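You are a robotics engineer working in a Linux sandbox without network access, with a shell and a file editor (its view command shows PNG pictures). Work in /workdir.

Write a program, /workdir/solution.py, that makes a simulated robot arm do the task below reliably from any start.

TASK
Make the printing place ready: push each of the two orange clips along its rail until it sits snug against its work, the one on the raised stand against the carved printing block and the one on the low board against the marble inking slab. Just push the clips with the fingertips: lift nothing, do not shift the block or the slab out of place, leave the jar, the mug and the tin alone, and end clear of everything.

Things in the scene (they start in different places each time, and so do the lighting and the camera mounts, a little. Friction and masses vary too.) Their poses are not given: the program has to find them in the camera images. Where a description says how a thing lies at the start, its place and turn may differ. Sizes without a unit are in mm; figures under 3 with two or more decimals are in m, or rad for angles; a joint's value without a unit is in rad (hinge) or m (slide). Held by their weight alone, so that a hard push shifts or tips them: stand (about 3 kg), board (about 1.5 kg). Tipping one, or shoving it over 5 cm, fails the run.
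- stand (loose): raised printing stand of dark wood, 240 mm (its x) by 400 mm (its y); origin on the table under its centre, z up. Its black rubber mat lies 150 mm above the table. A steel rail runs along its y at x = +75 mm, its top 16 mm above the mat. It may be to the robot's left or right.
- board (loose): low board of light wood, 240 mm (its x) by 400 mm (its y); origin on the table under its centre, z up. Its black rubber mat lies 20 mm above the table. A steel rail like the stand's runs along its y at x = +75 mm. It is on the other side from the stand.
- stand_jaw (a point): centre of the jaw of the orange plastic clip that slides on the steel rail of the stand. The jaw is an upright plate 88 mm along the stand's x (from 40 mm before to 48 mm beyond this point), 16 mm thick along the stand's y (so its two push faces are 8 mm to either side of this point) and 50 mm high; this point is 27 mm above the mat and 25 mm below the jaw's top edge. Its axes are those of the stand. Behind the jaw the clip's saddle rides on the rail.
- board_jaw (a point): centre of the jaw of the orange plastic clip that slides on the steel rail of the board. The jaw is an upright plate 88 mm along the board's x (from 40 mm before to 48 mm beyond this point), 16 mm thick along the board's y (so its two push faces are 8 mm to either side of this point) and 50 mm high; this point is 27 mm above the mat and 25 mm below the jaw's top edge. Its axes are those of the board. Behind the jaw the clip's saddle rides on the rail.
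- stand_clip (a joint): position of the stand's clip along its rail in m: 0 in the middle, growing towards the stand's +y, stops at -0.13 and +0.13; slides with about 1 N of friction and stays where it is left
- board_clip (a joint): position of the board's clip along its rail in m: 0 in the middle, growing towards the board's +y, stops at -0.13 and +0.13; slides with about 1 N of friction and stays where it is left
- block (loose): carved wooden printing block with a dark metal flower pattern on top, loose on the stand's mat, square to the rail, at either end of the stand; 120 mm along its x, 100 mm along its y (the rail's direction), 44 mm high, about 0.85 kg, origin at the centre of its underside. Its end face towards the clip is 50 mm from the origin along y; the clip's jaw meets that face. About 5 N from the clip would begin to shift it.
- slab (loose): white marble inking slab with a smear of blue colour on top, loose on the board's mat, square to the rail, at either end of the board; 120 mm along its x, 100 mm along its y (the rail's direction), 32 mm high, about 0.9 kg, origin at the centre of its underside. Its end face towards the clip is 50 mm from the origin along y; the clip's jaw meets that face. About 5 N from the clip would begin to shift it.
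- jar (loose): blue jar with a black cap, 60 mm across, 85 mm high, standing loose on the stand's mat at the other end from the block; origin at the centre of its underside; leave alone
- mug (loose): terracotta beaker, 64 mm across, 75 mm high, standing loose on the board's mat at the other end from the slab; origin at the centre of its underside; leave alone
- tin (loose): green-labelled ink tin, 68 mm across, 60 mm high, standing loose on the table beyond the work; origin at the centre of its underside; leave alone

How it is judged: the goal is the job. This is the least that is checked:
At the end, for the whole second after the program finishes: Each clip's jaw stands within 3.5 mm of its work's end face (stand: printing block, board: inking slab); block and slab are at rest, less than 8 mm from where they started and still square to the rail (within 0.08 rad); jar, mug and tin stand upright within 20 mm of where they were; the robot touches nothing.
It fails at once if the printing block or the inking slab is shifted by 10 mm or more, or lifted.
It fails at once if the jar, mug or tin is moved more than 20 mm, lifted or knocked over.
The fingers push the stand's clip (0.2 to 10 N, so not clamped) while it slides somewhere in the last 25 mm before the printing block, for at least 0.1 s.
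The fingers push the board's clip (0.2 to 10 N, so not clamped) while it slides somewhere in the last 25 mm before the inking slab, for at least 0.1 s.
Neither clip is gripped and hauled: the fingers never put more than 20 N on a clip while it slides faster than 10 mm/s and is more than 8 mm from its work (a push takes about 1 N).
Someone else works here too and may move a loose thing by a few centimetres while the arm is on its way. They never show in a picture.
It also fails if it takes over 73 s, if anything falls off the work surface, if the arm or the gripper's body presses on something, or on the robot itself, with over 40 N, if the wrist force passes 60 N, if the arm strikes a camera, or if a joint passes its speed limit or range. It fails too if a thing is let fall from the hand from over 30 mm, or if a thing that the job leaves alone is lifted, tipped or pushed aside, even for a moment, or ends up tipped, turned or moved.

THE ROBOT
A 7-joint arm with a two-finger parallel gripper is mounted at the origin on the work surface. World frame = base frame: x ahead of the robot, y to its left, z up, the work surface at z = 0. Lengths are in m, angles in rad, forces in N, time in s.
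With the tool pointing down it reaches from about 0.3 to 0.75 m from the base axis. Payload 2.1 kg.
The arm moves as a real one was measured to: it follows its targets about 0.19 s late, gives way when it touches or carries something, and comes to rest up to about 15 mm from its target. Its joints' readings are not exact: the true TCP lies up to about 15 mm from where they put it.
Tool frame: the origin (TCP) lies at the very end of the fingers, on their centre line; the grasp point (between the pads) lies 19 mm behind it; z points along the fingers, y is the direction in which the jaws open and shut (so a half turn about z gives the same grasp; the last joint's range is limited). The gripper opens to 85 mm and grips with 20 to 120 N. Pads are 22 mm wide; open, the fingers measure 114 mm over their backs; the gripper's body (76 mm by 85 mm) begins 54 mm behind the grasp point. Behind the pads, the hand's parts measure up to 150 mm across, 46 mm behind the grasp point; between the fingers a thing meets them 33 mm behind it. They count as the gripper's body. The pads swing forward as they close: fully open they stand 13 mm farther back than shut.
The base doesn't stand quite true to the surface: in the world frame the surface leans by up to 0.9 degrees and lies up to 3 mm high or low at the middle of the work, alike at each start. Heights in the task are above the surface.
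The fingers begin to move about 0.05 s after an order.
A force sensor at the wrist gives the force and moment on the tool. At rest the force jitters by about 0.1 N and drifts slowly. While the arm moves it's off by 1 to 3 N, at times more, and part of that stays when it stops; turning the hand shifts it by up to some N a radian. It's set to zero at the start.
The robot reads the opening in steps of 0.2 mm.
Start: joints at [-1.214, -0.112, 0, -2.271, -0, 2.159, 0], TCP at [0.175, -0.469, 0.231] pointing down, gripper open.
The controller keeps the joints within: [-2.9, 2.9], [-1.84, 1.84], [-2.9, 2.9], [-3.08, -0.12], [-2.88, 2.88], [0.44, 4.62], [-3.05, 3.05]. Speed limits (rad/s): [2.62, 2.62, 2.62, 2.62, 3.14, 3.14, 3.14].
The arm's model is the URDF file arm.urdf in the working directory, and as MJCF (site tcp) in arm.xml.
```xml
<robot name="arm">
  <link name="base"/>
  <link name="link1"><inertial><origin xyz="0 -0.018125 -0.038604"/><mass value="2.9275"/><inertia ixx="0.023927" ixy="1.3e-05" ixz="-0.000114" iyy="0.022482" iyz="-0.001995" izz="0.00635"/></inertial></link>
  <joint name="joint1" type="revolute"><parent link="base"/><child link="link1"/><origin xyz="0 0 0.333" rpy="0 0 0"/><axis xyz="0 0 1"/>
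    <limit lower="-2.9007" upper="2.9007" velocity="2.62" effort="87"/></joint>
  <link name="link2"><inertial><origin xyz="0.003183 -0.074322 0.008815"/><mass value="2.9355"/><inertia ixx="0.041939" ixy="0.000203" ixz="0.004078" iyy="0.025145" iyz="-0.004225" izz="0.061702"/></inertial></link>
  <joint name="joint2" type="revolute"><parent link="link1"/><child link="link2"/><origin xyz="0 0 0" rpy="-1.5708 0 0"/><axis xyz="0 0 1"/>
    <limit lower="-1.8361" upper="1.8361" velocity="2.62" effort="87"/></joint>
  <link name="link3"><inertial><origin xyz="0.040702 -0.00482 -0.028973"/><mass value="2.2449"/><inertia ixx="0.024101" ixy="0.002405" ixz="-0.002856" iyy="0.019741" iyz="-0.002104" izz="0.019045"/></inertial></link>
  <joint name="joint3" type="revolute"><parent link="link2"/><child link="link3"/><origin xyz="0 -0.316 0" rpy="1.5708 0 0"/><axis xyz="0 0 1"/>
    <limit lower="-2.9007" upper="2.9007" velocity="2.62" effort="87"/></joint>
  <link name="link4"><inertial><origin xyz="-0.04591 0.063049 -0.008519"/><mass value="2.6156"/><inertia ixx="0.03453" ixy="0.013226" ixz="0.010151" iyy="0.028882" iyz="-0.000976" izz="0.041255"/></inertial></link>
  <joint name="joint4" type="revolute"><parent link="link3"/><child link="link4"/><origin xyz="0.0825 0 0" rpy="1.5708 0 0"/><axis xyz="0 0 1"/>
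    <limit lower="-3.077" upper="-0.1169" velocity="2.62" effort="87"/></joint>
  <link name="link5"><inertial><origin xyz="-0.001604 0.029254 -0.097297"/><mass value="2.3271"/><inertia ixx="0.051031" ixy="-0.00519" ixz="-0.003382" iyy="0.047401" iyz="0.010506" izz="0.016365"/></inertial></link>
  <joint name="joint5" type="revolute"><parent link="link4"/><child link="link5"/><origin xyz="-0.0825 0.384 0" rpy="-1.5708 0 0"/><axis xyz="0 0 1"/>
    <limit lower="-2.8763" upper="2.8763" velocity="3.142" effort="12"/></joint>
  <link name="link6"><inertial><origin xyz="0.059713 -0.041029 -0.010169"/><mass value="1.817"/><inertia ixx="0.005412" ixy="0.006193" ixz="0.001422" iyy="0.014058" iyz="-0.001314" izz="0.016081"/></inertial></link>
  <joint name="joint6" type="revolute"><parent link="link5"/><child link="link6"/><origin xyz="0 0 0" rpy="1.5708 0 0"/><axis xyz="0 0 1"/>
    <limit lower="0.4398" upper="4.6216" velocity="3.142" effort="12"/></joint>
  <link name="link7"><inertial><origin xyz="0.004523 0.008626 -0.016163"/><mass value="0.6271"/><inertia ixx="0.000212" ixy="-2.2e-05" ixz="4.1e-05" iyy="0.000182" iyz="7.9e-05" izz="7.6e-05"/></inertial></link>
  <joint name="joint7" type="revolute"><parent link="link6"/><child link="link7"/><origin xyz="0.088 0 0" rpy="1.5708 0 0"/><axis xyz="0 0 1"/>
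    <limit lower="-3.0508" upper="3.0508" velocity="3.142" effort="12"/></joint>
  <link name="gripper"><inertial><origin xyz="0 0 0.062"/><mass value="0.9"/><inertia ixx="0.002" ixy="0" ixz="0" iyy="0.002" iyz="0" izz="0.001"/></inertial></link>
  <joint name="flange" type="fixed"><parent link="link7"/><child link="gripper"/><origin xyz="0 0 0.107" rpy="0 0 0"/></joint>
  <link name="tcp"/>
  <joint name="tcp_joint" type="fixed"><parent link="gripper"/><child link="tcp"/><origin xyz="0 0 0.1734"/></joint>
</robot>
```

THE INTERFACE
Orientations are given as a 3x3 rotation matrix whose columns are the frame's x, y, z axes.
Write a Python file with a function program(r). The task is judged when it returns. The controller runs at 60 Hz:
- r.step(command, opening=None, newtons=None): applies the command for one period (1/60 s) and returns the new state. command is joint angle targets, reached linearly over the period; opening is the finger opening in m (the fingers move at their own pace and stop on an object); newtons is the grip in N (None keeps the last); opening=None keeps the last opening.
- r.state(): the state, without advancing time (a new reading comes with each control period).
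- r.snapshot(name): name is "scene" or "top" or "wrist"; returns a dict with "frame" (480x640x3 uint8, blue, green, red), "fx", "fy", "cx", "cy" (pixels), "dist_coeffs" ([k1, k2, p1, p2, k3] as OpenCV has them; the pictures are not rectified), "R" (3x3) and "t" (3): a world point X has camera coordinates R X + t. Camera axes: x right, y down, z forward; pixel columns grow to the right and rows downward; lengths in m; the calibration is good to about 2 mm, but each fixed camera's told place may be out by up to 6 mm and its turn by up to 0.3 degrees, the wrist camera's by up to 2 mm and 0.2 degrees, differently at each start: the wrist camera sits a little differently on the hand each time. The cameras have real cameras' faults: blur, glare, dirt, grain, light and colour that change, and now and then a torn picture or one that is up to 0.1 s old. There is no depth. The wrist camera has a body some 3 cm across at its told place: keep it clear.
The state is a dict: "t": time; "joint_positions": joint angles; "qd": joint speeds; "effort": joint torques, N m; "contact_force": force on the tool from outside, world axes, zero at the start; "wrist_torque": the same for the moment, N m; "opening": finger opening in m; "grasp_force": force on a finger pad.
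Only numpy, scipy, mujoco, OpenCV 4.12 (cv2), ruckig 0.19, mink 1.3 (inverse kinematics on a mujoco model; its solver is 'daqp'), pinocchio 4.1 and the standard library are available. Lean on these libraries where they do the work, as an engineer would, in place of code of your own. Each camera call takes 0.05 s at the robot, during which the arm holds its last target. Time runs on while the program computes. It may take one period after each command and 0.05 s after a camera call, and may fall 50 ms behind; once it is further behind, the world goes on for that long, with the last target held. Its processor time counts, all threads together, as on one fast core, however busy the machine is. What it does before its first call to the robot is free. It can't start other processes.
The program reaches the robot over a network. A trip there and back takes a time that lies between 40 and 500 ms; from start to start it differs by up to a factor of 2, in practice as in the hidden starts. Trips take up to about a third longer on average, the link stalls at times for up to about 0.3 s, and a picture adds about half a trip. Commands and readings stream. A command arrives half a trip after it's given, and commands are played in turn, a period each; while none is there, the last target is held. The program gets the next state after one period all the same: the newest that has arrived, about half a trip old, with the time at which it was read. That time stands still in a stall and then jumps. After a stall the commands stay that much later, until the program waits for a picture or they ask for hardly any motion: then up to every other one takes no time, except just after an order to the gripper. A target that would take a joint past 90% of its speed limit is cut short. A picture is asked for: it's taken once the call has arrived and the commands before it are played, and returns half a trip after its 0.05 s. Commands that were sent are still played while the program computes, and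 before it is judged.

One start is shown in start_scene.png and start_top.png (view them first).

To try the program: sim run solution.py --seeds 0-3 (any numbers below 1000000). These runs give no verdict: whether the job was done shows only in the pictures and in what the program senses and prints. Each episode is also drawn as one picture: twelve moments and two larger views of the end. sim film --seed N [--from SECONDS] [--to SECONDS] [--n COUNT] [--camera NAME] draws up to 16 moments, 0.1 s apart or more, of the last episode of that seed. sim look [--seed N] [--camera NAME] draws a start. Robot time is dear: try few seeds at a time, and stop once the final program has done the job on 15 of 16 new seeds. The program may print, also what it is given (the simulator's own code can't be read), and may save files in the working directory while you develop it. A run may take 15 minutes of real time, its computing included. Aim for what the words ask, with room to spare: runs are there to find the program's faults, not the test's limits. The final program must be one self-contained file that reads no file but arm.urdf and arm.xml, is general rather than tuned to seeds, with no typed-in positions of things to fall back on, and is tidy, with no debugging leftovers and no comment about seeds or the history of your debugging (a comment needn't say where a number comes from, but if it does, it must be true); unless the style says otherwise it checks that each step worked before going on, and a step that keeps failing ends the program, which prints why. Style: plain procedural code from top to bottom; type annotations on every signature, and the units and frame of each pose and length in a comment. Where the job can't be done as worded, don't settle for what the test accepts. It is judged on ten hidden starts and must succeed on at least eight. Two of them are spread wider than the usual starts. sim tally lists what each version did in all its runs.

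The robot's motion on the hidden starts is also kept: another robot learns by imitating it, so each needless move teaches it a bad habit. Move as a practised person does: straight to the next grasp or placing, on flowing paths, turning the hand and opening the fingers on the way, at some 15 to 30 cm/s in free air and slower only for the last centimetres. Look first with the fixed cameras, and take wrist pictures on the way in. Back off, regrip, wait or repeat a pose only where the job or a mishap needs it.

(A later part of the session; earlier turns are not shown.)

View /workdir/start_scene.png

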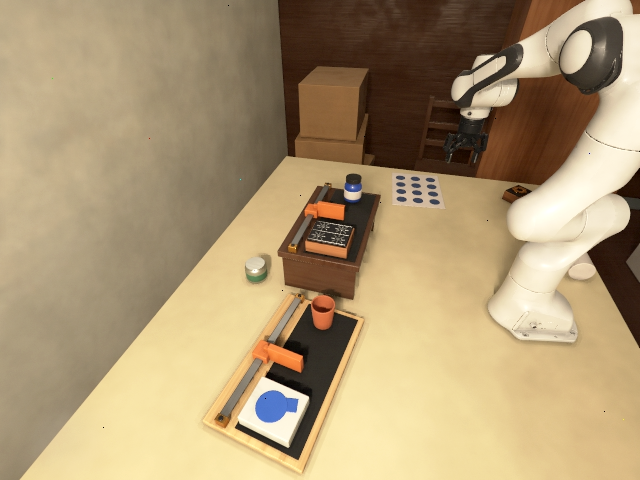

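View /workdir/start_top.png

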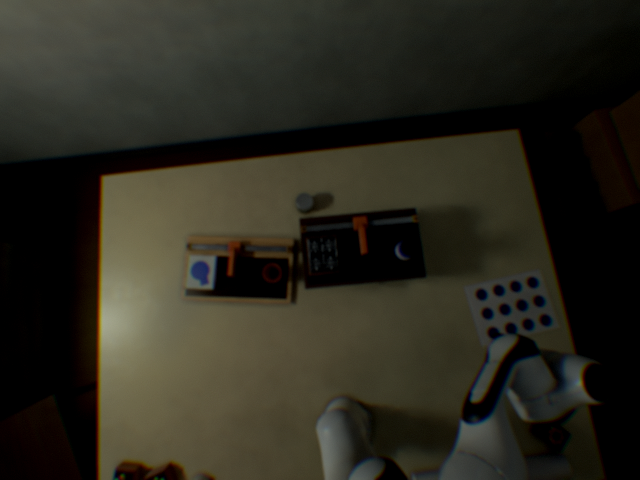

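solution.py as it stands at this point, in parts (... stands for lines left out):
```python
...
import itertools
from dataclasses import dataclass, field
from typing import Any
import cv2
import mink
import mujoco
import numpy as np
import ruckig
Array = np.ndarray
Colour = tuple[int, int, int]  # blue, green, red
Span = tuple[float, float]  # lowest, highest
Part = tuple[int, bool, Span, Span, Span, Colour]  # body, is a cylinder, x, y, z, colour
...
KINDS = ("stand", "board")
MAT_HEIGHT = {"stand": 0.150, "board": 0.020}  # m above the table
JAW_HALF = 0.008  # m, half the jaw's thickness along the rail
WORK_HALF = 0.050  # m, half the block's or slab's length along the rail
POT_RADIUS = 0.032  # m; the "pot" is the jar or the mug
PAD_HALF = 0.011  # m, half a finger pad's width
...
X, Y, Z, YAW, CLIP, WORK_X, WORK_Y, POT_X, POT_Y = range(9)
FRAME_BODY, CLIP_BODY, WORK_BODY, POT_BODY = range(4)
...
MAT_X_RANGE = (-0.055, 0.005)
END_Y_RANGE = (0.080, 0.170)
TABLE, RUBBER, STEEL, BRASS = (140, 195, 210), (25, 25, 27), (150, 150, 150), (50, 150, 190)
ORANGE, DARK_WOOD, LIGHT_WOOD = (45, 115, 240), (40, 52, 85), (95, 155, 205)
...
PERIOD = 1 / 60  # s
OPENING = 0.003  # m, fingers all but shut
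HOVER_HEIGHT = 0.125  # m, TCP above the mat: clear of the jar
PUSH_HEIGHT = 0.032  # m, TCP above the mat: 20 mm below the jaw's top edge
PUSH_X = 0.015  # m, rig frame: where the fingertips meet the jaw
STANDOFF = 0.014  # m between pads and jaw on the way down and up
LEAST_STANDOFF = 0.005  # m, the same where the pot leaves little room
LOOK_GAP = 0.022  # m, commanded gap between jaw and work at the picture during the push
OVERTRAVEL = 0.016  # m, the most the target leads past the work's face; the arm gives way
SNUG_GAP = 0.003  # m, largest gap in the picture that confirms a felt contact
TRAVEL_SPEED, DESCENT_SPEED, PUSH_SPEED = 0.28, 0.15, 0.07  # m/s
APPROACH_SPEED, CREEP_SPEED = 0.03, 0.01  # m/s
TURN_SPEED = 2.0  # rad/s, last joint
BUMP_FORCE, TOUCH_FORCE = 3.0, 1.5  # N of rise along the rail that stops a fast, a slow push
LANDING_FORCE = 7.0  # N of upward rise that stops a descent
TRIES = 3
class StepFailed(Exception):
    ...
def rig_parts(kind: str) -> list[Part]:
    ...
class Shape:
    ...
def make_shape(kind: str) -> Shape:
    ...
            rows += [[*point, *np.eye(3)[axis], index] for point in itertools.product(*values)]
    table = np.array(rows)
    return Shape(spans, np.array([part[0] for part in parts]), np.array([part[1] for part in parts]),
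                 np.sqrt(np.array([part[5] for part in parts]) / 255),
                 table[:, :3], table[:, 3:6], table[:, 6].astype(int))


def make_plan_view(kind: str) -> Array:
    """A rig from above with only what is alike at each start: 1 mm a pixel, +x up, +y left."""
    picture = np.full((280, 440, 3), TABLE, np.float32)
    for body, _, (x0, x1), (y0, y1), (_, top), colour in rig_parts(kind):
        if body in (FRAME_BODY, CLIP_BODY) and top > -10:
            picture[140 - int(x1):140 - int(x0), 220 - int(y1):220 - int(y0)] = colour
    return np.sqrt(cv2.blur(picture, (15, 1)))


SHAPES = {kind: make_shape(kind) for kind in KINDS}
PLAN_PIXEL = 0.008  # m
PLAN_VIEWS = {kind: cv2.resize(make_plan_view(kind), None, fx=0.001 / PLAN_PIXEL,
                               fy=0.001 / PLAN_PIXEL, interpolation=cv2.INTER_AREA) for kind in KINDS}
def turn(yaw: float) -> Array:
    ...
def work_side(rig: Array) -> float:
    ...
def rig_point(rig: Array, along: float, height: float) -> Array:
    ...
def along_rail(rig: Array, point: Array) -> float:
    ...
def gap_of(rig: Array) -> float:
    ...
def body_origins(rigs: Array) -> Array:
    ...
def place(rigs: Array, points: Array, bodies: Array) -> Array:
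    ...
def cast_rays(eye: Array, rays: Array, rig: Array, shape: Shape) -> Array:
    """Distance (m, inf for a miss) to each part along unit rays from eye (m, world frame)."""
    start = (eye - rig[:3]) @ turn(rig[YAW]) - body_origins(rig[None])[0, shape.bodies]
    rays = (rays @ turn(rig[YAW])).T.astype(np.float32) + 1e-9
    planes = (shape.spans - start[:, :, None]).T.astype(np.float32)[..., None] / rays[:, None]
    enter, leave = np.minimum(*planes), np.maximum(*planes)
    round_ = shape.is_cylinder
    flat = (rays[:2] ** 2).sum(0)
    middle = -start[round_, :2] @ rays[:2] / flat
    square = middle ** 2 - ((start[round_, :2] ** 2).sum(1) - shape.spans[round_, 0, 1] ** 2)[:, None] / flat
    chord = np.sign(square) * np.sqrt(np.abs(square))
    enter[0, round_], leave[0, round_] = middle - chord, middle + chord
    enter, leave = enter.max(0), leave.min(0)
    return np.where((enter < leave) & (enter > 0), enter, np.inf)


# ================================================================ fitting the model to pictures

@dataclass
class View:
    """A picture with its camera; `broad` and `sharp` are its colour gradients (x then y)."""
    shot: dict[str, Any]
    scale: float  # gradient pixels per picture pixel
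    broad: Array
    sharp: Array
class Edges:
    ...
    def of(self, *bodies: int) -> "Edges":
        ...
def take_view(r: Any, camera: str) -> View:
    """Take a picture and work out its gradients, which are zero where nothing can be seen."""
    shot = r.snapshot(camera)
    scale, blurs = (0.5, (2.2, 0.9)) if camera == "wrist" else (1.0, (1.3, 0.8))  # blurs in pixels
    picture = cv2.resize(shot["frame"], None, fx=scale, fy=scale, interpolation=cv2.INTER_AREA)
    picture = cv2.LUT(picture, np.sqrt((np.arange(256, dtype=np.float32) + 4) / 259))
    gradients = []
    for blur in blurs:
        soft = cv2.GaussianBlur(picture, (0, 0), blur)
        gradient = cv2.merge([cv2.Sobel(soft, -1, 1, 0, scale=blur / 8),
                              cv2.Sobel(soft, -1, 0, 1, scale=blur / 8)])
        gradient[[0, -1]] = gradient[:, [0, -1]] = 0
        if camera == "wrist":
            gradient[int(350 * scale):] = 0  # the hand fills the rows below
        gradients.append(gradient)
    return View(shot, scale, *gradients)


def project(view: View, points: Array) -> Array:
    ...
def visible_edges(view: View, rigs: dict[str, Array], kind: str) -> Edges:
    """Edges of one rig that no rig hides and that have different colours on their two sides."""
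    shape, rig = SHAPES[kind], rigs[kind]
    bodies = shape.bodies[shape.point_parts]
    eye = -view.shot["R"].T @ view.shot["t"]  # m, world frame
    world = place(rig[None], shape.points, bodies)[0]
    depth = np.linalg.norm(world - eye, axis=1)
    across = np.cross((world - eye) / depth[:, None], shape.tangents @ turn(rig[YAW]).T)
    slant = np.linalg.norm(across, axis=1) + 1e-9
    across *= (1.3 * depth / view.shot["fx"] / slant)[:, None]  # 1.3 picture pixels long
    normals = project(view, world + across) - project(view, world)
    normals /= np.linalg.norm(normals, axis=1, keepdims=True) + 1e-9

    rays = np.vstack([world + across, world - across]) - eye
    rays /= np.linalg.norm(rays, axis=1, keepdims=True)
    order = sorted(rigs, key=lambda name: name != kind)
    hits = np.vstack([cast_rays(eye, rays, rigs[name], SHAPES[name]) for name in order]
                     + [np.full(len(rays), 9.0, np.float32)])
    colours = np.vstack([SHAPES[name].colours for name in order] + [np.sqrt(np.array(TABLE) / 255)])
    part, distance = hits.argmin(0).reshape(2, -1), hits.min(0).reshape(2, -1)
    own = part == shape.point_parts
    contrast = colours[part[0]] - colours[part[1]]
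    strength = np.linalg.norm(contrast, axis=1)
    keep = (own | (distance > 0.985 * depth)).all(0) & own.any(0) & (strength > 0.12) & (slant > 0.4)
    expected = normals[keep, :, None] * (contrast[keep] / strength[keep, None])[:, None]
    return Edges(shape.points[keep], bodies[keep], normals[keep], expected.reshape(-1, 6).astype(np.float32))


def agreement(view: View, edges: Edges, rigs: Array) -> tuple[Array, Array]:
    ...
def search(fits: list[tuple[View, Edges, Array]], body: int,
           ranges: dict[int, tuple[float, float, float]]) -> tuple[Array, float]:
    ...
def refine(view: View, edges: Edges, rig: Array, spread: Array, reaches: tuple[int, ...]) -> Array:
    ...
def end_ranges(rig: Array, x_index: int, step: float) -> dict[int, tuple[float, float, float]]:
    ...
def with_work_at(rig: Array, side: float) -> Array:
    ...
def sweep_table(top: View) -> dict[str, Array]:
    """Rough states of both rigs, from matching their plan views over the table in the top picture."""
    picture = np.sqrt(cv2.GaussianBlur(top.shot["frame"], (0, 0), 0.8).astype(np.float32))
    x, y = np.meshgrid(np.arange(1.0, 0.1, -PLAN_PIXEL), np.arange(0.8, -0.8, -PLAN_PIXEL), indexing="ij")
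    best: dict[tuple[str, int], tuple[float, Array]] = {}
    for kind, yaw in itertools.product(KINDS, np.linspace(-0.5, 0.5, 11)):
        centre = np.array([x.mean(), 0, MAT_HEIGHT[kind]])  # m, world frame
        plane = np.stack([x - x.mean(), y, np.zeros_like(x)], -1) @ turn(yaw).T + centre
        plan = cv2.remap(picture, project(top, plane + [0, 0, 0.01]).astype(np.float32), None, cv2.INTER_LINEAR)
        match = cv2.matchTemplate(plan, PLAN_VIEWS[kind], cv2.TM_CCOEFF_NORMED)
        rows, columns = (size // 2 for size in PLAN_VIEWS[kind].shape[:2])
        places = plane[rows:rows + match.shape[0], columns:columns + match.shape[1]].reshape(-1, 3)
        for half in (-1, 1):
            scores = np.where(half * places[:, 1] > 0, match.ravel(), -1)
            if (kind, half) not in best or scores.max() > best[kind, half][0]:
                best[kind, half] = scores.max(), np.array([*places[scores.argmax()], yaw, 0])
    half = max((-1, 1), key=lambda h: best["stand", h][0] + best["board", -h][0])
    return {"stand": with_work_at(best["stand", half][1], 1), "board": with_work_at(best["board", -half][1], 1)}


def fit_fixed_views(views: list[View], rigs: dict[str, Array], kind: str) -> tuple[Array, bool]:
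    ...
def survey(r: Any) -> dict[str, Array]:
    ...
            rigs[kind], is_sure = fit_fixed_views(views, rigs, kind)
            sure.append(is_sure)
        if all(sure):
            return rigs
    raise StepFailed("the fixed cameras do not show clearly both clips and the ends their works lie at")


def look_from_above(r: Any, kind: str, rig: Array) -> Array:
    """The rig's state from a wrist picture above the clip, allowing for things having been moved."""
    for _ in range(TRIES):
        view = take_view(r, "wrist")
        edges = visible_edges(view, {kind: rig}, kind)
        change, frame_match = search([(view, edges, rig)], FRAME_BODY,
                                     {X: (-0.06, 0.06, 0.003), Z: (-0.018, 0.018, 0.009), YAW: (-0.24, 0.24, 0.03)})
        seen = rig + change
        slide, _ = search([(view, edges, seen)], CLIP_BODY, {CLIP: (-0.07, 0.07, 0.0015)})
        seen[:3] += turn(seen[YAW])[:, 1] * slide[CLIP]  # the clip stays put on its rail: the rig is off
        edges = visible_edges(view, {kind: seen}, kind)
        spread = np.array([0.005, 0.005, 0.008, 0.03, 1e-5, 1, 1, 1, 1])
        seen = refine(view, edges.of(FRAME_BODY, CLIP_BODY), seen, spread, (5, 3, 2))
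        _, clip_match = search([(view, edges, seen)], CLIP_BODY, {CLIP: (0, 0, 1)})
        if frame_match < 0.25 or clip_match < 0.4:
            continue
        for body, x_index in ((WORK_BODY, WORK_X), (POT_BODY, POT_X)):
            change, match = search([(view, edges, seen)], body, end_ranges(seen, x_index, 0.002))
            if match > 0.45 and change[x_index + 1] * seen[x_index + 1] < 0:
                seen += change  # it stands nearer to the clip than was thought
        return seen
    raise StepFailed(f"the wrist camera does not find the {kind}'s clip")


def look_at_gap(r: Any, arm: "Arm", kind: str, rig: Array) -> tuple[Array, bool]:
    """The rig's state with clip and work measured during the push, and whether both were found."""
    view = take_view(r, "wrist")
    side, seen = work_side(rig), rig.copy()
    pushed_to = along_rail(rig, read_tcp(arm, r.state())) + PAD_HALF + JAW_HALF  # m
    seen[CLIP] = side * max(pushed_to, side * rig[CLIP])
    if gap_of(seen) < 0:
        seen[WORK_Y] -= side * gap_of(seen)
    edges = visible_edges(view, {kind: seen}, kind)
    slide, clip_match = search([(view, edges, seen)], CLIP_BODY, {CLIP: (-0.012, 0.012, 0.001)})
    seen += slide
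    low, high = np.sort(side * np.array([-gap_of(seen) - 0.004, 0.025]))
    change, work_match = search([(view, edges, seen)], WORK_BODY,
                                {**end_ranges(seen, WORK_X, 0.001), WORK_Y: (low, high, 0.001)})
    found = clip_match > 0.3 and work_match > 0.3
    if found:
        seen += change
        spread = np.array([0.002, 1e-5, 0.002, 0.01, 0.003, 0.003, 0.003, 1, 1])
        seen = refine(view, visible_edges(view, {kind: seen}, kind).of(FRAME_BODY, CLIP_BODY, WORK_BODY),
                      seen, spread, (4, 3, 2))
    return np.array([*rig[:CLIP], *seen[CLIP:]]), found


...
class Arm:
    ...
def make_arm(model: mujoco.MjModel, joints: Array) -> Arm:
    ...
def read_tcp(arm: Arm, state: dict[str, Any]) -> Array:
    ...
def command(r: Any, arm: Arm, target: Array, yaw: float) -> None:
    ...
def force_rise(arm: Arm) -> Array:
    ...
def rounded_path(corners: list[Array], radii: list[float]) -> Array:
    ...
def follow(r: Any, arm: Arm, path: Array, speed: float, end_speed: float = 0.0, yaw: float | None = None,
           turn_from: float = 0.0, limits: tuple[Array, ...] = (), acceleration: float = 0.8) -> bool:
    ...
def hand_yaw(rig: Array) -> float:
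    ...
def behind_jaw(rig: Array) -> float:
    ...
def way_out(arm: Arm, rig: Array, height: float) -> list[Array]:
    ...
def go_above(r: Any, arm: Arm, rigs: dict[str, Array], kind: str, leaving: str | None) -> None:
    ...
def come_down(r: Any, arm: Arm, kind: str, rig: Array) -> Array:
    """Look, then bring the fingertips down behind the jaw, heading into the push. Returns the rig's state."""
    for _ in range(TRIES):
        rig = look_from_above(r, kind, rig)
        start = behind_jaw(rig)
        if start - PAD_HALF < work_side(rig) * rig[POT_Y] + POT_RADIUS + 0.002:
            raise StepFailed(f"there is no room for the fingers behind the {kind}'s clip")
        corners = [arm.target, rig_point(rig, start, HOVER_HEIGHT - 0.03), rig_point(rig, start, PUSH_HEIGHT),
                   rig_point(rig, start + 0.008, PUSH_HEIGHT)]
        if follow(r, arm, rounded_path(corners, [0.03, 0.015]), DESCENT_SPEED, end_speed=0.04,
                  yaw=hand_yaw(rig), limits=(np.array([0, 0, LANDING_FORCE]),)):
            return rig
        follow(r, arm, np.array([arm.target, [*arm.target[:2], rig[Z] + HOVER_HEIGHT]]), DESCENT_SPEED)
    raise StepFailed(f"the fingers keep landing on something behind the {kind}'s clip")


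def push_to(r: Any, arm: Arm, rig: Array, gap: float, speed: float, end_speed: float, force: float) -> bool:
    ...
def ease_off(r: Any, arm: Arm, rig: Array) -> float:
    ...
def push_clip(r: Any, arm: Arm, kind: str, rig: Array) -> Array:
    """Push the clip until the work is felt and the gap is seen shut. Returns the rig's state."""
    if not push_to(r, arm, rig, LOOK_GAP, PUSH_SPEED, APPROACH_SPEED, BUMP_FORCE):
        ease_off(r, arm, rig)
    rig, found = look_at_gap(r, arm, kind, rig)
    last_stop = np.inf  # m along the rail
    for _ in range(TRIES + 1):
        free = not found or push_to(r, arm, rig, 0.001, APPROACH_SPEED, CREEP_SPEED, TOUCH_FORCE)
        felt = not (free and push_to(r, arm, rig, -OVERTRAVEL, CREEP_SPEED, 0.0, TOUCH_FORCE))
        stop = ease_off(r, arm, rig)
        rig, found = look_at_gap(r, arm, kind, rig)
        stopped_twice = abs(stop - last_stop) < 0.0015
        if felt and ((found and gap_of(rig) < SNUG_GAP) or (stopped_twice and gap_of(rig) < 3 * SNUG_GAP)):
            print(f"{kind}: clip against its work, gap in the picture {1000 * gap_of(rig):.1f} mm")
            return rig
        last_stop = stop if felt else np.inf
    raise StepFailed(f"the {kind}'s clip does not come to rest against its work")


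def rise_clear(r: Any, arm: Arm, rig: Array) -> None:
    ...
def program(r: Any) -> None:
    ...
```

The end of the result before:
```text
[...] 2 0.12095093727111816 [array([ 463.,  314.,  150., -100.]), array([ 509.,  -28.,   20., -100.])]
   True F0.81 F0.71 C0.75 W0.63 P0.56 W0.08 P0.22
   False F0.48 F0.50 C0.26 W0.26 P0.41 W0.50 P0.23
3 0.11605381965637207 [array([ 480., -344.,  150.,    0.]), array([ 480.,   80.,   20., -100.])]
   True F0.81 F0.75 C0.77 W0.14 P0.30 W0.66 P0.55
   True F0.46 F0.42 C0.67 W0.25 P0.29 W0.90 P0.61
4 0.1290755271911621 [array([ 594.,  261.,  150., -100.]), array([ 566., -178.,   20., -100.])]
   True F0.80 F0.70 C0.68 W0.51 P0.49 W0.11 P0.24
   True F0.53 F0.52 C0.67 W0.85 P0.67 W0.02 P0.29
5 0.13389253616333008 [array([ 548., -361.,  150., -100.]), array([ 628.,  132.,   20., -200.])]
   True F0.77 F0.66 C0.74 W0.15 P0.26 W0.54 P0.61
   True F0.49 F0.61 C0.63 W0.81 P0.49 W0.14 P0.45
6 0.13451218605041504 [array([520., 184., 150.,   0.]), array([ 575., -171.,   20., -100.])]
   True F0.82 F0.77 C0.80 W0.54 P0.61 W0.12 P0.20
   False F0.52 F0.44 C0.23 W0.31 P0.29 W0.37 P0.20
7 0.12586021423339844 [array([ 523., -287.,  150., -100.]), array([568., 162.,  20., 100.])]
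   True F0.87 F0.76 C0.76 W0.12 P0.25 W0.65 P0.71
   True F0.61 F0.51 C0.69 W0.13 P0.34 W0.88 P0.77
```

```bash
cd /workdir; python - <<'E'
s=open('solution.py').read()
a=s.index('def make_plan_view'); b=s.index('def turn(')
s=s[:a]+'''def make_plan_view(kind: str, side: int) -> Array:
    """A rig from above (+x up, +y left), with its clip in the middle and its work at the given end."""
    picture = np.full((280, 440, 3), TABLE, np.float32)  # 1 mm a pixel
    work = 1000 * np.array([np.mean(MAT_X_RANGE), side * np.mean(END_Y_RANGE)])  # mm, rig frame
    for body, _, x_span, y_span, (_, top), colour in rig_parts(kind):
        if body != POT_BODY and top > -10:
            x, y = work if body == WORK_BODY else (0, 0)
            bottom_row, top_row = (round(140 - x - value) for value in x_span)
            right, left = (round(220 - y - value) for value in y_span)
            picture[top_row:bottom_row, left:right] = colour
    shrink = 0.001 / PLAN_PIXEL
    return np.sqrt(cv2.resize(cv2.blur(picture, (15, 1)), None, fx=shrink, fy=shrink, interpolation=cv2.INTER_AREA))


PLAN_PIXEL = 0.008  # m
PLAN_VIEWS = {kind: [make_plan_view(kind, side) for side in (-1, 1)] for kind in KINDS}
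SHAPES = {kind: make_shape(kind) for kind in KINDS}


'''+s[b:]
s=s.replace('''match = cv2.matchTemplate(plan, PLAN_VIEWS[kind], cv2.TM_CCOEFF_NORMED)''','''match = np.maximum(*[cv2.matchTemplate(plan, model, cv2.TM_CCOEFF_NORMED) for model in PLAN_VIEWS[kind]])''').replace('PLAN_VIEWS[kind].shape','PLAN_VIEWS[kind][0].shape')
open('solution.py','w').write(s)
E
OMP_NUM_THREADS=1 OPENBLAS_NUM_THREADS=1 python off.py
```

```text
0 0.67 F0.76 F0.77 C0.76 W0.15 P0.14 W0.45 P0.54 F0.58 F0.59 C0.65 W0.85 P0.73 W0.23 P0.26
    stand [ 529.  245.  148. -165.   -2.  -15.  134.  -15. -137.]
    board [ 548. -197.   19.   72.   10.  -23. -143.  -27.  125.]
1 0.64 F0.75 F0.74 C0.65 W0.40 P0.65 W0.22 P0.22 F0.56 F0.59 C0.64 W0.09 P0.34 W0.92 P0.59
    stand [ 534. -328.  148.  154.    6.  -23. -128.  -27.  134.]
    board [ 555.  175.   18.  -29.    4.  -23.  116.  -27. -128.]
2 0.63 F0.83 F0.70 C0.77 W0.58 P0.55 W0.09 P0.21 F0.54 F0.53 C0.68 W0.82 P0.67 W0.14 P0.31
    stand [ 456.  324.  146. -136.   20.  -19. -122.  -19.  128.]
    board [ 491. -131.   19. -148.   -2.  -23. -137.  -19.  143.]
3 0.66 F0.81 F0.76 C0.77 W0.14 P0.29 W0.66 P0.55 F0.57 F0.62 C0.72 W0.26 P0.31 W0.90 P0.63
    stand [ 481. -342.  150.   26.    0.  -27.  119.  -23. -134.]
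    board [ 481.  129.   19. -118.   -2.  -15.  119.  -15. -134.]
4 0.61 F0.80 F0.68 C0.67 W0.51 P0.49 W0.11 P0.24 F0.61 F0.54 C0.68 W0.82 P0.58 W0.01 P0.29
    stand [ 597.  274.  147. -142.    2.  -19. -125.  -19.  137.]
    board [ 563. -212.   20. -106.    0.  -27. -128.  -23.  143.]
5 0.61 F0.77 F0.66 C0.74 W0.15 P0.26 W0.54 P0.61 F0.50 F0.61 C0.68 W0.85 P0.52 W0.13 P0.46
    stand [ 555. -364.  150.  -74.   12.  -15.  125.  -19. -125.]
    board [ 629.  133.   20. -144.   -8.  -15. -137.  -15.  122.]
6 0.62 F0.84 F0.78 C0.81 W0.49 P0.62 W0.12 P0.19 F0.52 F0.53 C0.51 W0.85 P0.79 W0.11 P0.28
    stand [ 523.  187.  148.  -37.    4.  -31. -122.  -27.  113.]
    board [ 572. -287.   19.  -47.  -14.  -19. -128.  -23.  116.]
7 0.62 F0.87 F0.77 C0.76 W0.12 P0.26 W0.66 P0.71 F0.67 F0.61 C0.59 W0.07 P0.37 W0.74 P0.65
    stand [ 526. -282.  149.  -91.   -2.  -19.  119.  -23. -131.]
    board [ 558.  202.   20.  109.   -2.  -23.  134.  -15. -128.]
0 stand hover 0.186 [ 537.  239.  152. -140.   -2.  -15.  134.  -15. -137.] 1 gap 78.0 F0.80 C0.73 C0.73 W0.10 P0.25
0 stand mid 0.044 [ 537.  239.  152. -140.   48.  -15.  141.  -15. -137.] True gap 35.4 C0.84 W0.44
0 stand end 0.032 [ 537.  239.  152. -140.   82.  -19.  141.  -15. -137.] True gap 1.2 C0.67 W0.57
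0 board hover 0.145 [ 554. -195.   23.   99.    8.  -27. -140.  -23.  122.] 1 gap 90.0 F0.65 C0.53 C0.57 W0.14 P0.66
0 board mid 0.023 [ 554. -195.   23.   99.  -39.   -5. -141.  -23.  122.] True gap 43.2 C0.56 W0.82
0 board end 0.016 [ 554. -195.   23.   99.  -80.  -27. -140.  -23.  122.] True gap 1.1 C0.56 W0.82
1 stand hover 0.197 [ 539. -337.  161.  173.    6.  -23. -128.  -23.  126.] 1 gap 76.0 F0.70 C0.86 C0.90 W0.03 P0.54
1 stand mid 0.053 [ 539. -337.  161.  173.  -23.   -1. -127.  -23.  126.] True gap 45.9 C0.74 W0.68
1 stand end 0.038 [ 539. -337.  161.  173.  -67.   -2. -126.  -23.  126.] True gap 1.7 C0.48 W0.48
1 board hover 0.149 [ 563.  165.   24.   -6.    4.  -23.  116.  -27. -131.] 1 gap 54.0 F0.68 C0.70 C0.67 W0.69 P0.44
1 board mid 0.02 [ 563.  165.   24.   -6.   46.  -23.  118.  -27. -131.] True gap 14.6 C0.66 W0.96
1 board end 0.017 [ 563.  165.   24.   -6.   62.  -23.  118.  -27. -131.] True gap -1.3 C0.61 W0.93
5 stand hover 0.171 [ 555. -368.  158.  -57.   12.  -15.  125.  -19. -125.] 1 gap 55.0 F0.79 C0.85 C0.85 W0.48 P0.50
5 stand mid 0.037 [ 555. -368.  158.  -57.   52.  -16.  130.  -19. -125.] True gap 19.8 C0.63 W0.47
5 stand end 0.036 [ 555. -368.  158.  -57.   72.  -11.  130.  -19. -125.] True gap 0.3 C0.59 W0.58
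5 board hover 0.136 [ 641.  129.   22. -137.   -8.  -15. -137.  -15.  122.] 1 gap 71.0 F0.76 C0.74 C0.74 W0.11 P0.30
5 board mid 0.021 [ 641.  129.   22. -137.  -42.  -12. -134.  -15.  122.] True gap 33.7 C0.49 W0.93
5 board end 0.015 [ 641.  129.   22. -137.  -76.  -20. -137.  -15.  122.] True gap 3.5 C0.44 W0.63
```

View /workdir/a.png

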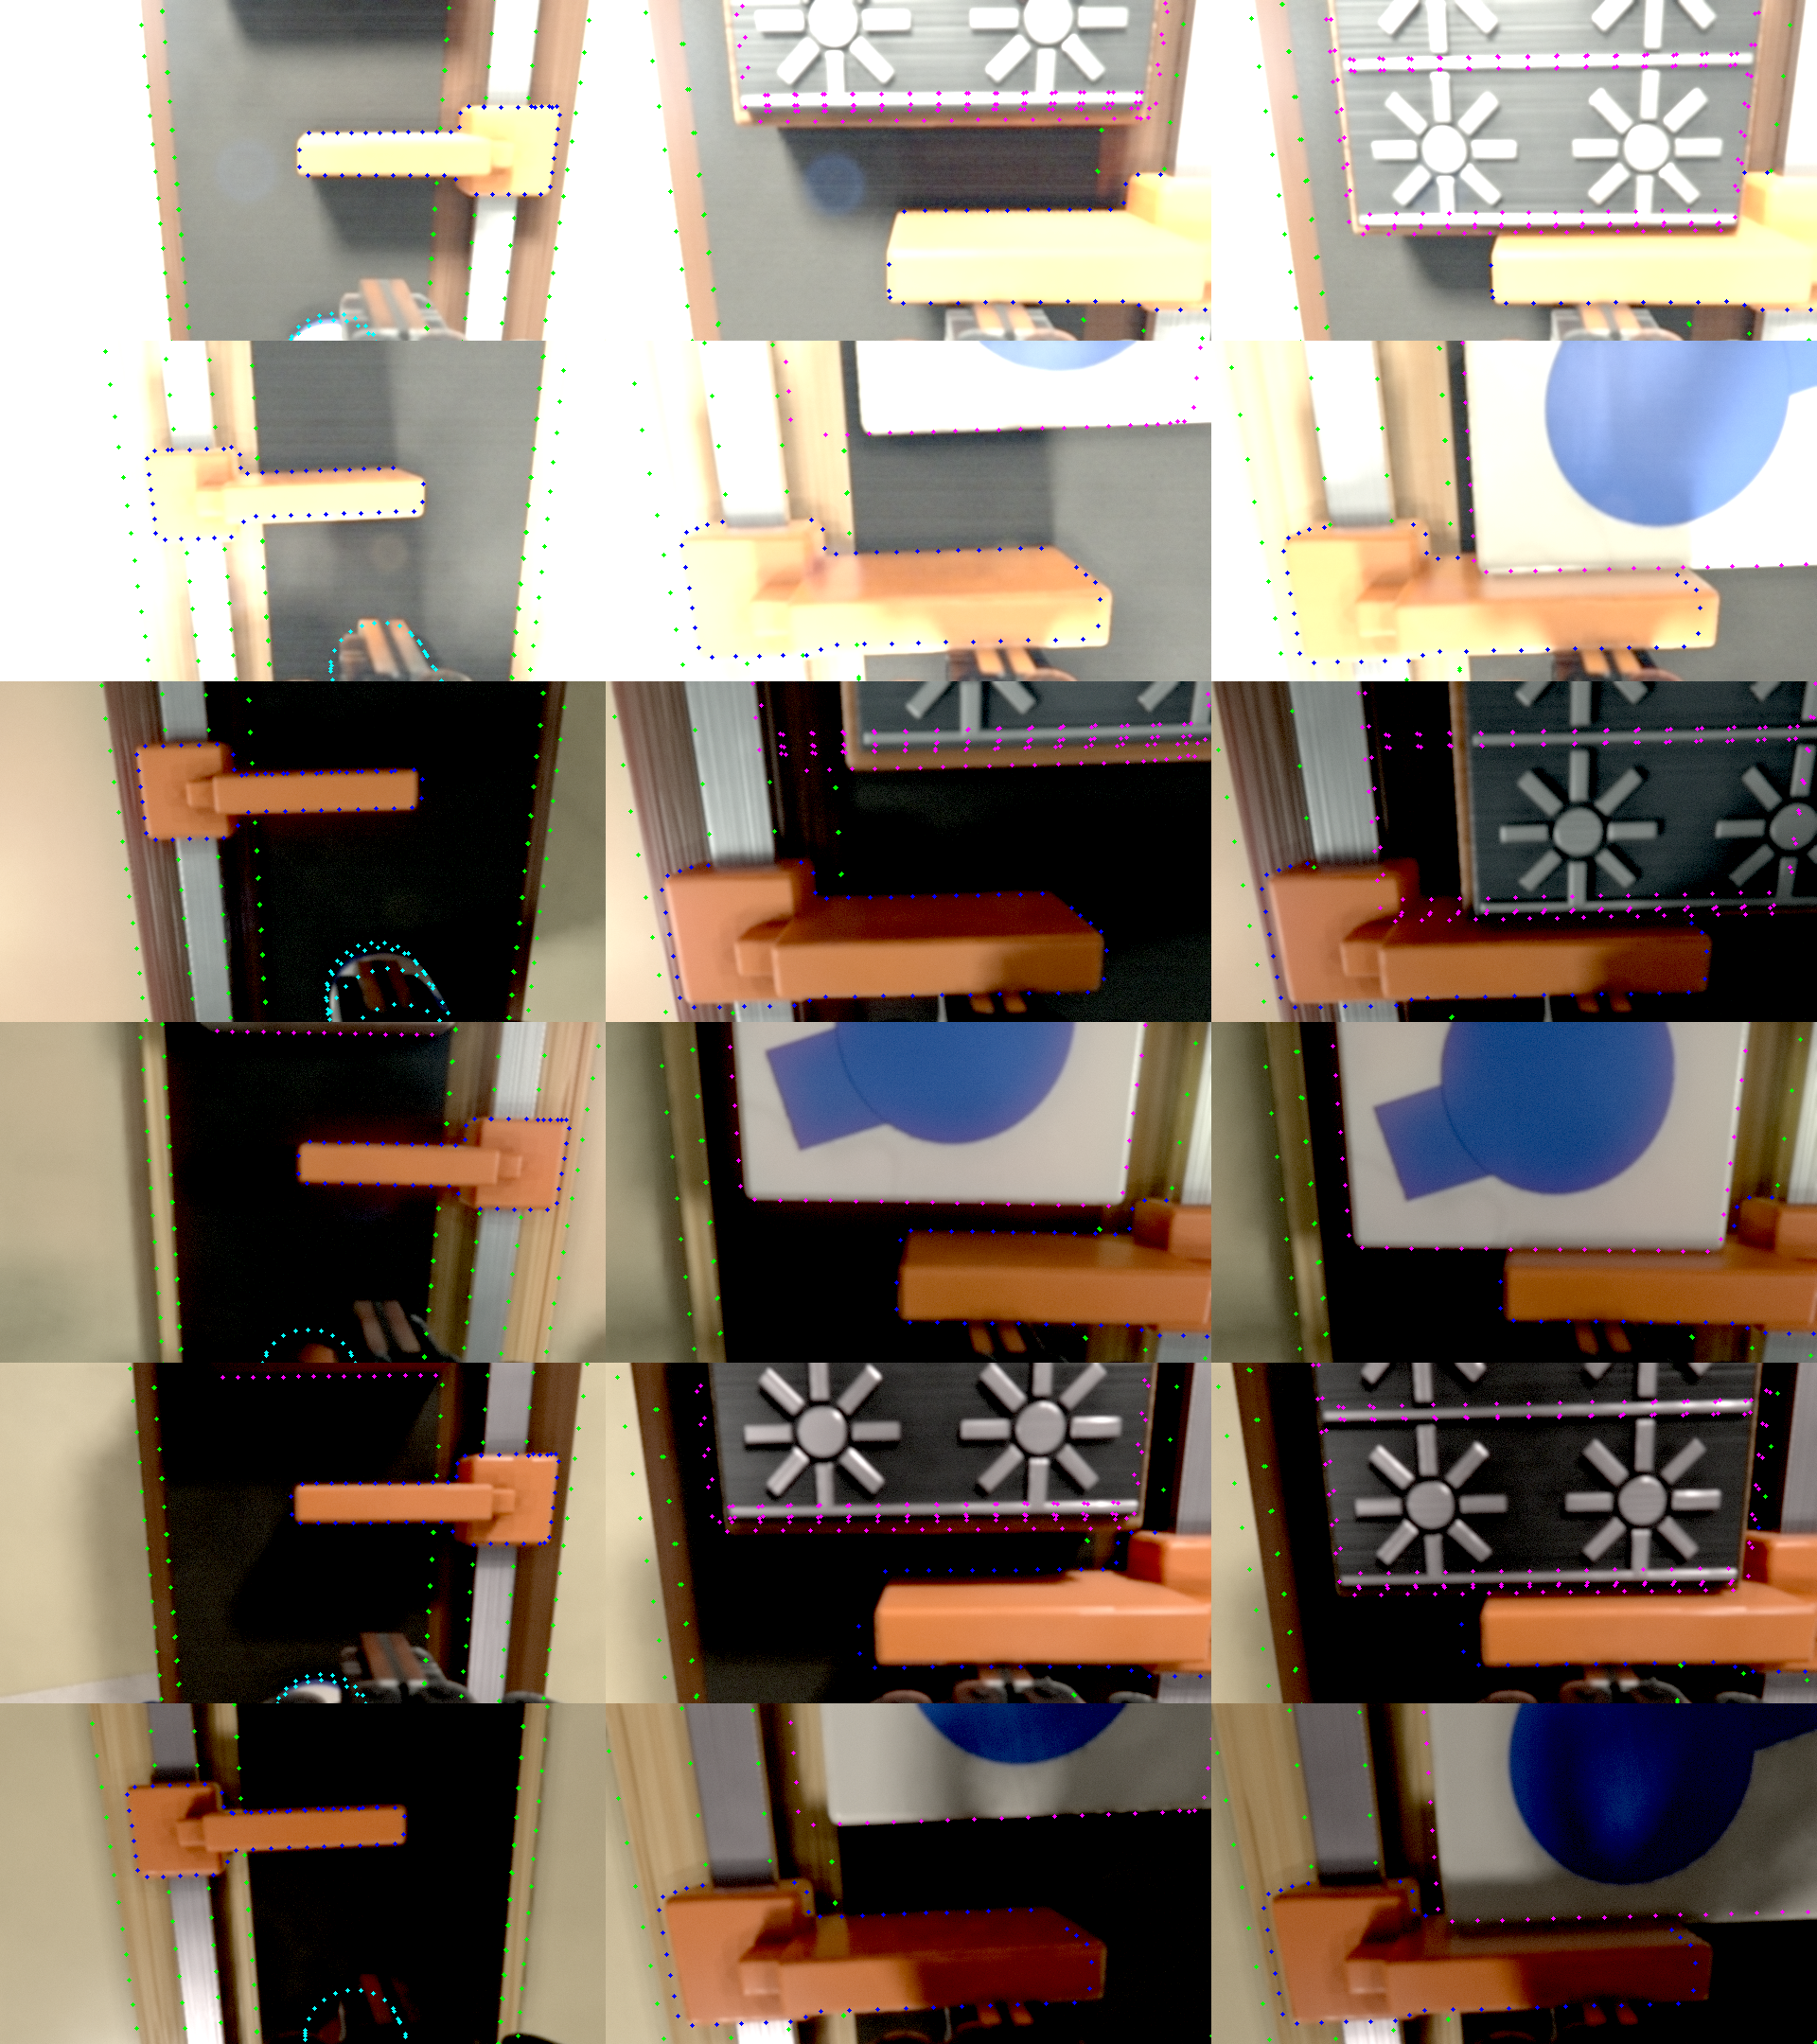

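```bash
cd /workdir; python - <<'E'
s=open('solution.py').read()
s=s.replace('''            gradient[int(350 * scale):] = 0  # the hand fills the rows below
''','''            gradient[175:] = gradient[142:, 176:238] = 0  # the hand and the shut fingers
''')
s=s.replace('''    keep = (own | (distance > 0.985 * depth)).all(0) & own.any(0) & (strength > 0.12) & (slant > 0.4)
''','''    keep = (own | (distance > 0.985 * depth)).all(0) & own.any(0) & (strength > 0.12) & (slant > 0.4)
    keep &= (bodies != FRAME_BODY) | ((pixels[:, 1] > 0) & (pixels[:, 1] < view.last_row))
''')
s=s.replace('''    normals = project(view, world + across) - project(view, world)
''','''    pixels = project(view, world)
    normals = project(view, world + across) - pixels
''')
s=s.replace('''    scale: float  # gradient pixels per picture pixel
''','''    scale: float  # gradient pixels per picture pixel
    last_row: int  # gradient row below which the hand fills the picture
''')
s=s.replace('''    scale, blurs = (0.5, (2.2, 0.9)) if camera == "wrist" else (1.0, (1.3, 0.8))  # blurs in pixels
''','''    scale, last_row, blurs = (0.5, 175, (2.2, 0.9)) if camera == "wrist" else (1.0, 479, (1.3, 0.8))  # pixels
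''')
s=s.replace('''        gradient[[0, -1]] = gradient[:, [0, -1]] = 0
        if camera == "wrist":
            gradient[175:] = gradient[142:, 176:238] = 0  # the hand and the shut fingers
''','''        gradient[0] = gradient[last_row:] = gradient[:, [0, -1]] = 0
        if camera == "wrist":
            gradient[142:, 176:238] = 0  # the shut fingers
''').replace('View(shot, scale, *gradients)','View(shot, scale, last_row, *gradients)')
open('solution.py','w').write(s)
E
cat > dev.py <<'E'
import sys; sys.path.insert(0,'/workdir')
import pickle,time,numpy as np,os
import solution as S
class P:
    def __init__(s,r): s.r=r; s.log=[]; s.pics=[]
    def state(s): return s.r.state()
    def step(s,q,opening=None,newtons=None):
        st=s.r.step(q,opening=opening,newtons=newtons); s.log.append(dict(st,qc=np.array(q))); return st
    def snapshot(s,n):
        p=s.r.snapshot(n); p['name']=n; p['state']=s.r.state(); s.pics.append(p); return p
def program(r):
    p=P(r); ev=[]; L=[]
    _s=S.search
    def sp(f,b,rg):
        c,m=_s(f,b,rg); L.append('%s%.2f'%('FCWP'[b],m)); return c,m
    S.search=sp
    def wrap(n):
        f=getattr(S,n)
        def g(*a):
            o=f(*a); ev.append((n,[x for x in a if isinstance(x,(str,np.ndarray))],o,len(p.pics)-1))
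            if n=='survey': txt=' '.join(k+str(np.round(v*1000).astype(int).tolist()) for k,v in o.items())
            else:
                rig=o[0] if isinstance(o,tuple) else o; txt='%s gap %.1f %s'%(np.round(rig*1000).astype(int).tolist(),S.gap_of(rig)*1000,'' if not isinstance(o,tuple) or o[1] else 'NOTFOUND')
            print('%.1f'%r.state()['t'],n,txt,' '.join(L) if n!='survey' else ''); L.clear(); return o
        setattr(S,n,g)
    for n in('survey','look_from_above','look_at_gap'): wrap(n)
    try: S.program(p)
    finally:
        p.snapshot('wrist'); p.snapshot('scene')
        key='%.4f_%.4f'%tuple(p.pics[1]['t'][:2]); print('key',key)
        pickle.dump((ev,p.log,p.pics),open('/workdir/data/r_%s.pkl'%key,'wb'))
E
OMP_NUM_THREADS=1 OPENBLAS_NUM_THREADS=1 python off.py | tail -18; sim run dev.py --seeds 2-5
```

```text
0 stand hover 0.084 [ 537.  239.  152. -140.   -2.  -15.  134.  -15. -137.] 1 gap 78.0 F0.83 C0.73 C0.73 W0.10 P0.26
0 stand mid 0.044 [ 537.  239.  152. -140.   48.  -15.  141.  -15. -137.] True gap 35.4 C0.84 W0.45
0 stand end 0.03 [ 537.  239.  152. -140.   82.  -19.  141.  -15. -137.] True gap 1.3 C0.51 W0.57
0 board hover 0.078 [ 554. -195.   23.   97.    8.  -27. -140.  -27.  125.] 1 gap 90.0 F0.65 C0.58 C0.58 W0.14 P0.24
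0 board mid 0.021 [ 554. -195.   23.   97.  -39.   -3. -141.  -27.  125.] True gap 43.2 C0.54 W0.83
0 board end 0.014 [ 554. -195.   23.   97.  -81.  -26. -140.  -27.  125.] True gap 1.1 C0.53 W0.81
1 stand hover 0.087 [ 539. -337.  161.  173.    6.  -23. -128.  -27.  134.] 1 gap 76.0 F0.70 C0.86 C0.90 W0.03 P0.42
1 stand mid 0.046 [ 539. -337.  161.  173.  -23.   -1. -127.  -27.  134.] True gap 45.9 C0.71 W0.69
1 stand end 0.029 [ 539. -337.  161.  173.  -66.   -3. -126.  -27.  134.] True gap 1.8 C0.40 W0.49
1 board hover 0.056 [ 562.  164.   22.   -5.    4.  -23.  116.  -27. -131.] 1 gap 54.0 F0.65 C0.63 C0.61 W0.69 P0.14
1 board mid 0.016 [ 562.  164.   22.   -5.   45.  -23.  118.  -27. -131.] True gap 15.1 C0.62 W0.93
1 board end 0.012 [ 562.  164.   22.   -5.   61.  -23.  119.  -27. -131.] True gap -0.7 C0.40 W0.94
5 stand hover 0.093 [ 555. -368.  158.  -58.   12.  -15.  125.  -19. -125.] 1 gap 55.0 F0.86 C0.85 C0.85 W0.48 P0.42
5 stand mid 0.039 [ 555. -368.  158.  -58.   52.  -16.  130.  -19. -125.] True gap 20.1 C0.64 W0.48
5 stand end 0.027 [ 555. -368.  158.  -58.   72.  -11.  130.  -19. -125.] True gap 0.5 C0.40 W0.58
5 board hover 0.059 [ 641.  129.   22. -136.   -8.  -15. -137.  -15.  122.] 1 gap 71.0 F0.76 C0.74 C0.74 W0.11 P0.20
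5 board mid 0.022 [ 641.  129.   22. -136.  -42.  -12. -134.  -15.  122.] True gap 33.7 C0.50 W0.93
5 board end 0.015 [ 641.  129.   22. -136.  -75.  -20. -137.  -15.  122.] True gap 3.8 C0.45 W0.63
seed 2: ran (18.62 s, 0.48 s of it while the program computed)
  peaks (forces smoothed over 0.04 s; joint_speed as a share of its limit): {'wrist_N': 3.18, 'joint_speed': 0.37}
  printed:
    0.8 survey stand[456, 324, 146, -136, 20, -19, -122, -19, 131] board[491, -131, 19, -149, -2, -23, -137, -19, 143] 
    3.9 look_from_above [498, -139, 23, -125, -2, -23, -137, -19, 143] gap 77.0  F0.74 C0.67 C0.62 W0.16 P0.19
    6.0 look_at_gap [498, -139, 23, -125, -40, -4, -135, -19, 143] gap 37.1  C0.62 W0.82
    8.4 look_at_gap [498, -139, 23, -125, -78, -25, -135, -19, 143] gap -1.2  C0.48 W0.76
    board: clip against its work, gap in the picture -1.2 mm
    11.7 look_from_above [464, 322, 148, -121, 20, -19, -122, -19, 131] gap 84.0  F0.90 C0.92 C0.93 W0.08 P0.10
    13.8 look_at_gap [464, 322, 148, -121, -23, -23, -126, -19, 131] gap 45.0  C0.75 W0.69
    16.0 look_at_gap [464, 322, 148, -121, -65, -23, -125, -19, 131] gap 1.5  C0.60 W0.70
    stand: clip against its work, gap in the picture 1.5 mm
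    key 0.5753_0.1794
seed 3: ran (15.97 s, 0.6 s of it while the program computed)
  peaks (forces smoothed over 0.04 s; joint_speed as a share of its limit): {'wrist_N': 3.81, 'joint_speed': 0.29}
  printed:
    0.7 survey stand[481, -341, 150, 26, 0, -27, 119, -23, -134] board[481, 129, 19, -118, -2, -15, 119, -15, -134] 
    2.6 look_from_above [479, -345, 157, 41, 0, -27, 119, -23, -134] gap 61.0  F0.90 C0.84 C0.86 W0.44 P0.34
    4.4 look_at_gap [479, -345, 157, 41, 24, -26, 123, -23, -134] gap 40.8  C0.75 W0.43
    6.5 look_at_gap [479, -345, 157, 41, 63, -26, 122, -23, -134] gap 1.0  C0.64 W0.62
    stand: clip against its work, gap in the picture 1.0 mm
    9.2 look_from_above [488, 126, 20, -94, -2, -19, 118, -15, -134] gap 62.0  F0.81 C0.71 C0.72 W0.78 P0.16
    11.0 look_at_gap [488, 126, 20, -94, 22, -18, 120, -15, -134] gap 39.8  C0.69 W0.98
    13.5 look_at_gap [488, 126, 20, -94, 62, -18, 121, -15, -134] gap 0.4  C0.57 W0.94
    board: clip against its work, gap in the picture 0.4 mm
    key 0.5705_0.1982
seed 4: ran (17.49 s, 0.61 s of it while the program computed)
  peaks (forces smoothed over 0.04 s; joint_speed as a share of its limit): {'wrist_N': 2.79, 'joint_speed': 0.4}
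  printed:
    0.6 survey stand[597, 274, 148, -142, 4, -19, -125, -19, 137] board[563, -212, 20, -106, 0, -27, -128, -23, 143] 
    3.8 look_from_above [575, -219, 24, -80, 0, -27, -128, -27, 98] gap 70.0  F0.79 C0.70 C0.66 W0.20 P0.53
    5.8 look_at_gap [575, -219, 24, -80, -33, -29, -125, -27, 98] gap 33.7  C0.65 W0.99
    8.0 look_at_gap [575, -219, 24, -80, -68, -30, -125, -27, 98] gap -1.2  C0.54 W0.87
    board: clip against its work, gap in the picture -1.2 mm
    11.3 look_from_above [609, 269, 150, -123, 4, -19, -125, -19, 137] gap 71.0  F0.91 C0.89 C0.90 W0.23 P0.18
    13.2 look_at_gap [609, 269, 150, -123, -29, -24, -122, -19, 137] gap 34.8  C0.63 W0.67
    15.0 look_at_gap [609, 269, 150, -123, -62, -28, -121, -19, 137] gap 1.5  C0.52 W0.72
    stand: clip against its work, gap in the picture 1.5 mm
    key 0.5604_0.1750
seed 5: ran (18.85 s, 0.69 s of it while the program computed)
  peaks (forces smoothed over 0.04 s; joint_speed as a share of its limit): {'wrist_N': 3.68, 'joint_speed': 0.45}
  printed:
    1.0 survey stand[556, -365, 149, -75, 12, -15, 125, -19, -125] board[629, 133, 20, -144, -8, -15, -137, -15, 122] 
    3.2 look_from_above [557, -368, 158, -65, 12, -15, 125, -19, -125] gap 55.0  F0.85 C0.86 C0.89 W0.43 P0.37
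    4.9 look_at_gap [557, -368, 158, -65, 31, -16, 131, -19, -125] gap 41.7  C0.88 W0.47
    7.0 look_at_gap [557, -368, 158, -65, 70, -16, 130, -19, -125] gap 1.3  C0.66 W0.55
    stand: clip against its work, gap in the picture 1.3 mm
    10.8 look_from_above [640, 130, 22, -140, -8, -15, -136, -15, 122] gap 70.0  F0.68 C0.73 C0.74 W0.78 P0.34
    12.7 look_at_gap [640, 130, 22, -140, -42, -6, -136, -15, 122] gap 36.1  C0.54 W0.89
    14.7 look_at_gap [640, 130, 22, -140, -77, -19, -139, -15, 122] gap 3.9  C0.44 W0.46
    16.3 look_at_gap [640, 130, 22, -140, -76, -19, -139, -15, 122] gap 4.4  C0.38 W0.69
    board: clip against its work, gap in the picture 4.4 mm
    key 0.5681_0.2415
seed 2 drawn, picture: /workdir/pics/film_15_2.png
seed 3 drawn, picture: /workdir/pics/film_15_3.png
seed 4 drawn, picture: /workdir/pics/film_15_4.png
seed 5 drawn, picture: /workdir/pics/film_15_5.png
4 run
```

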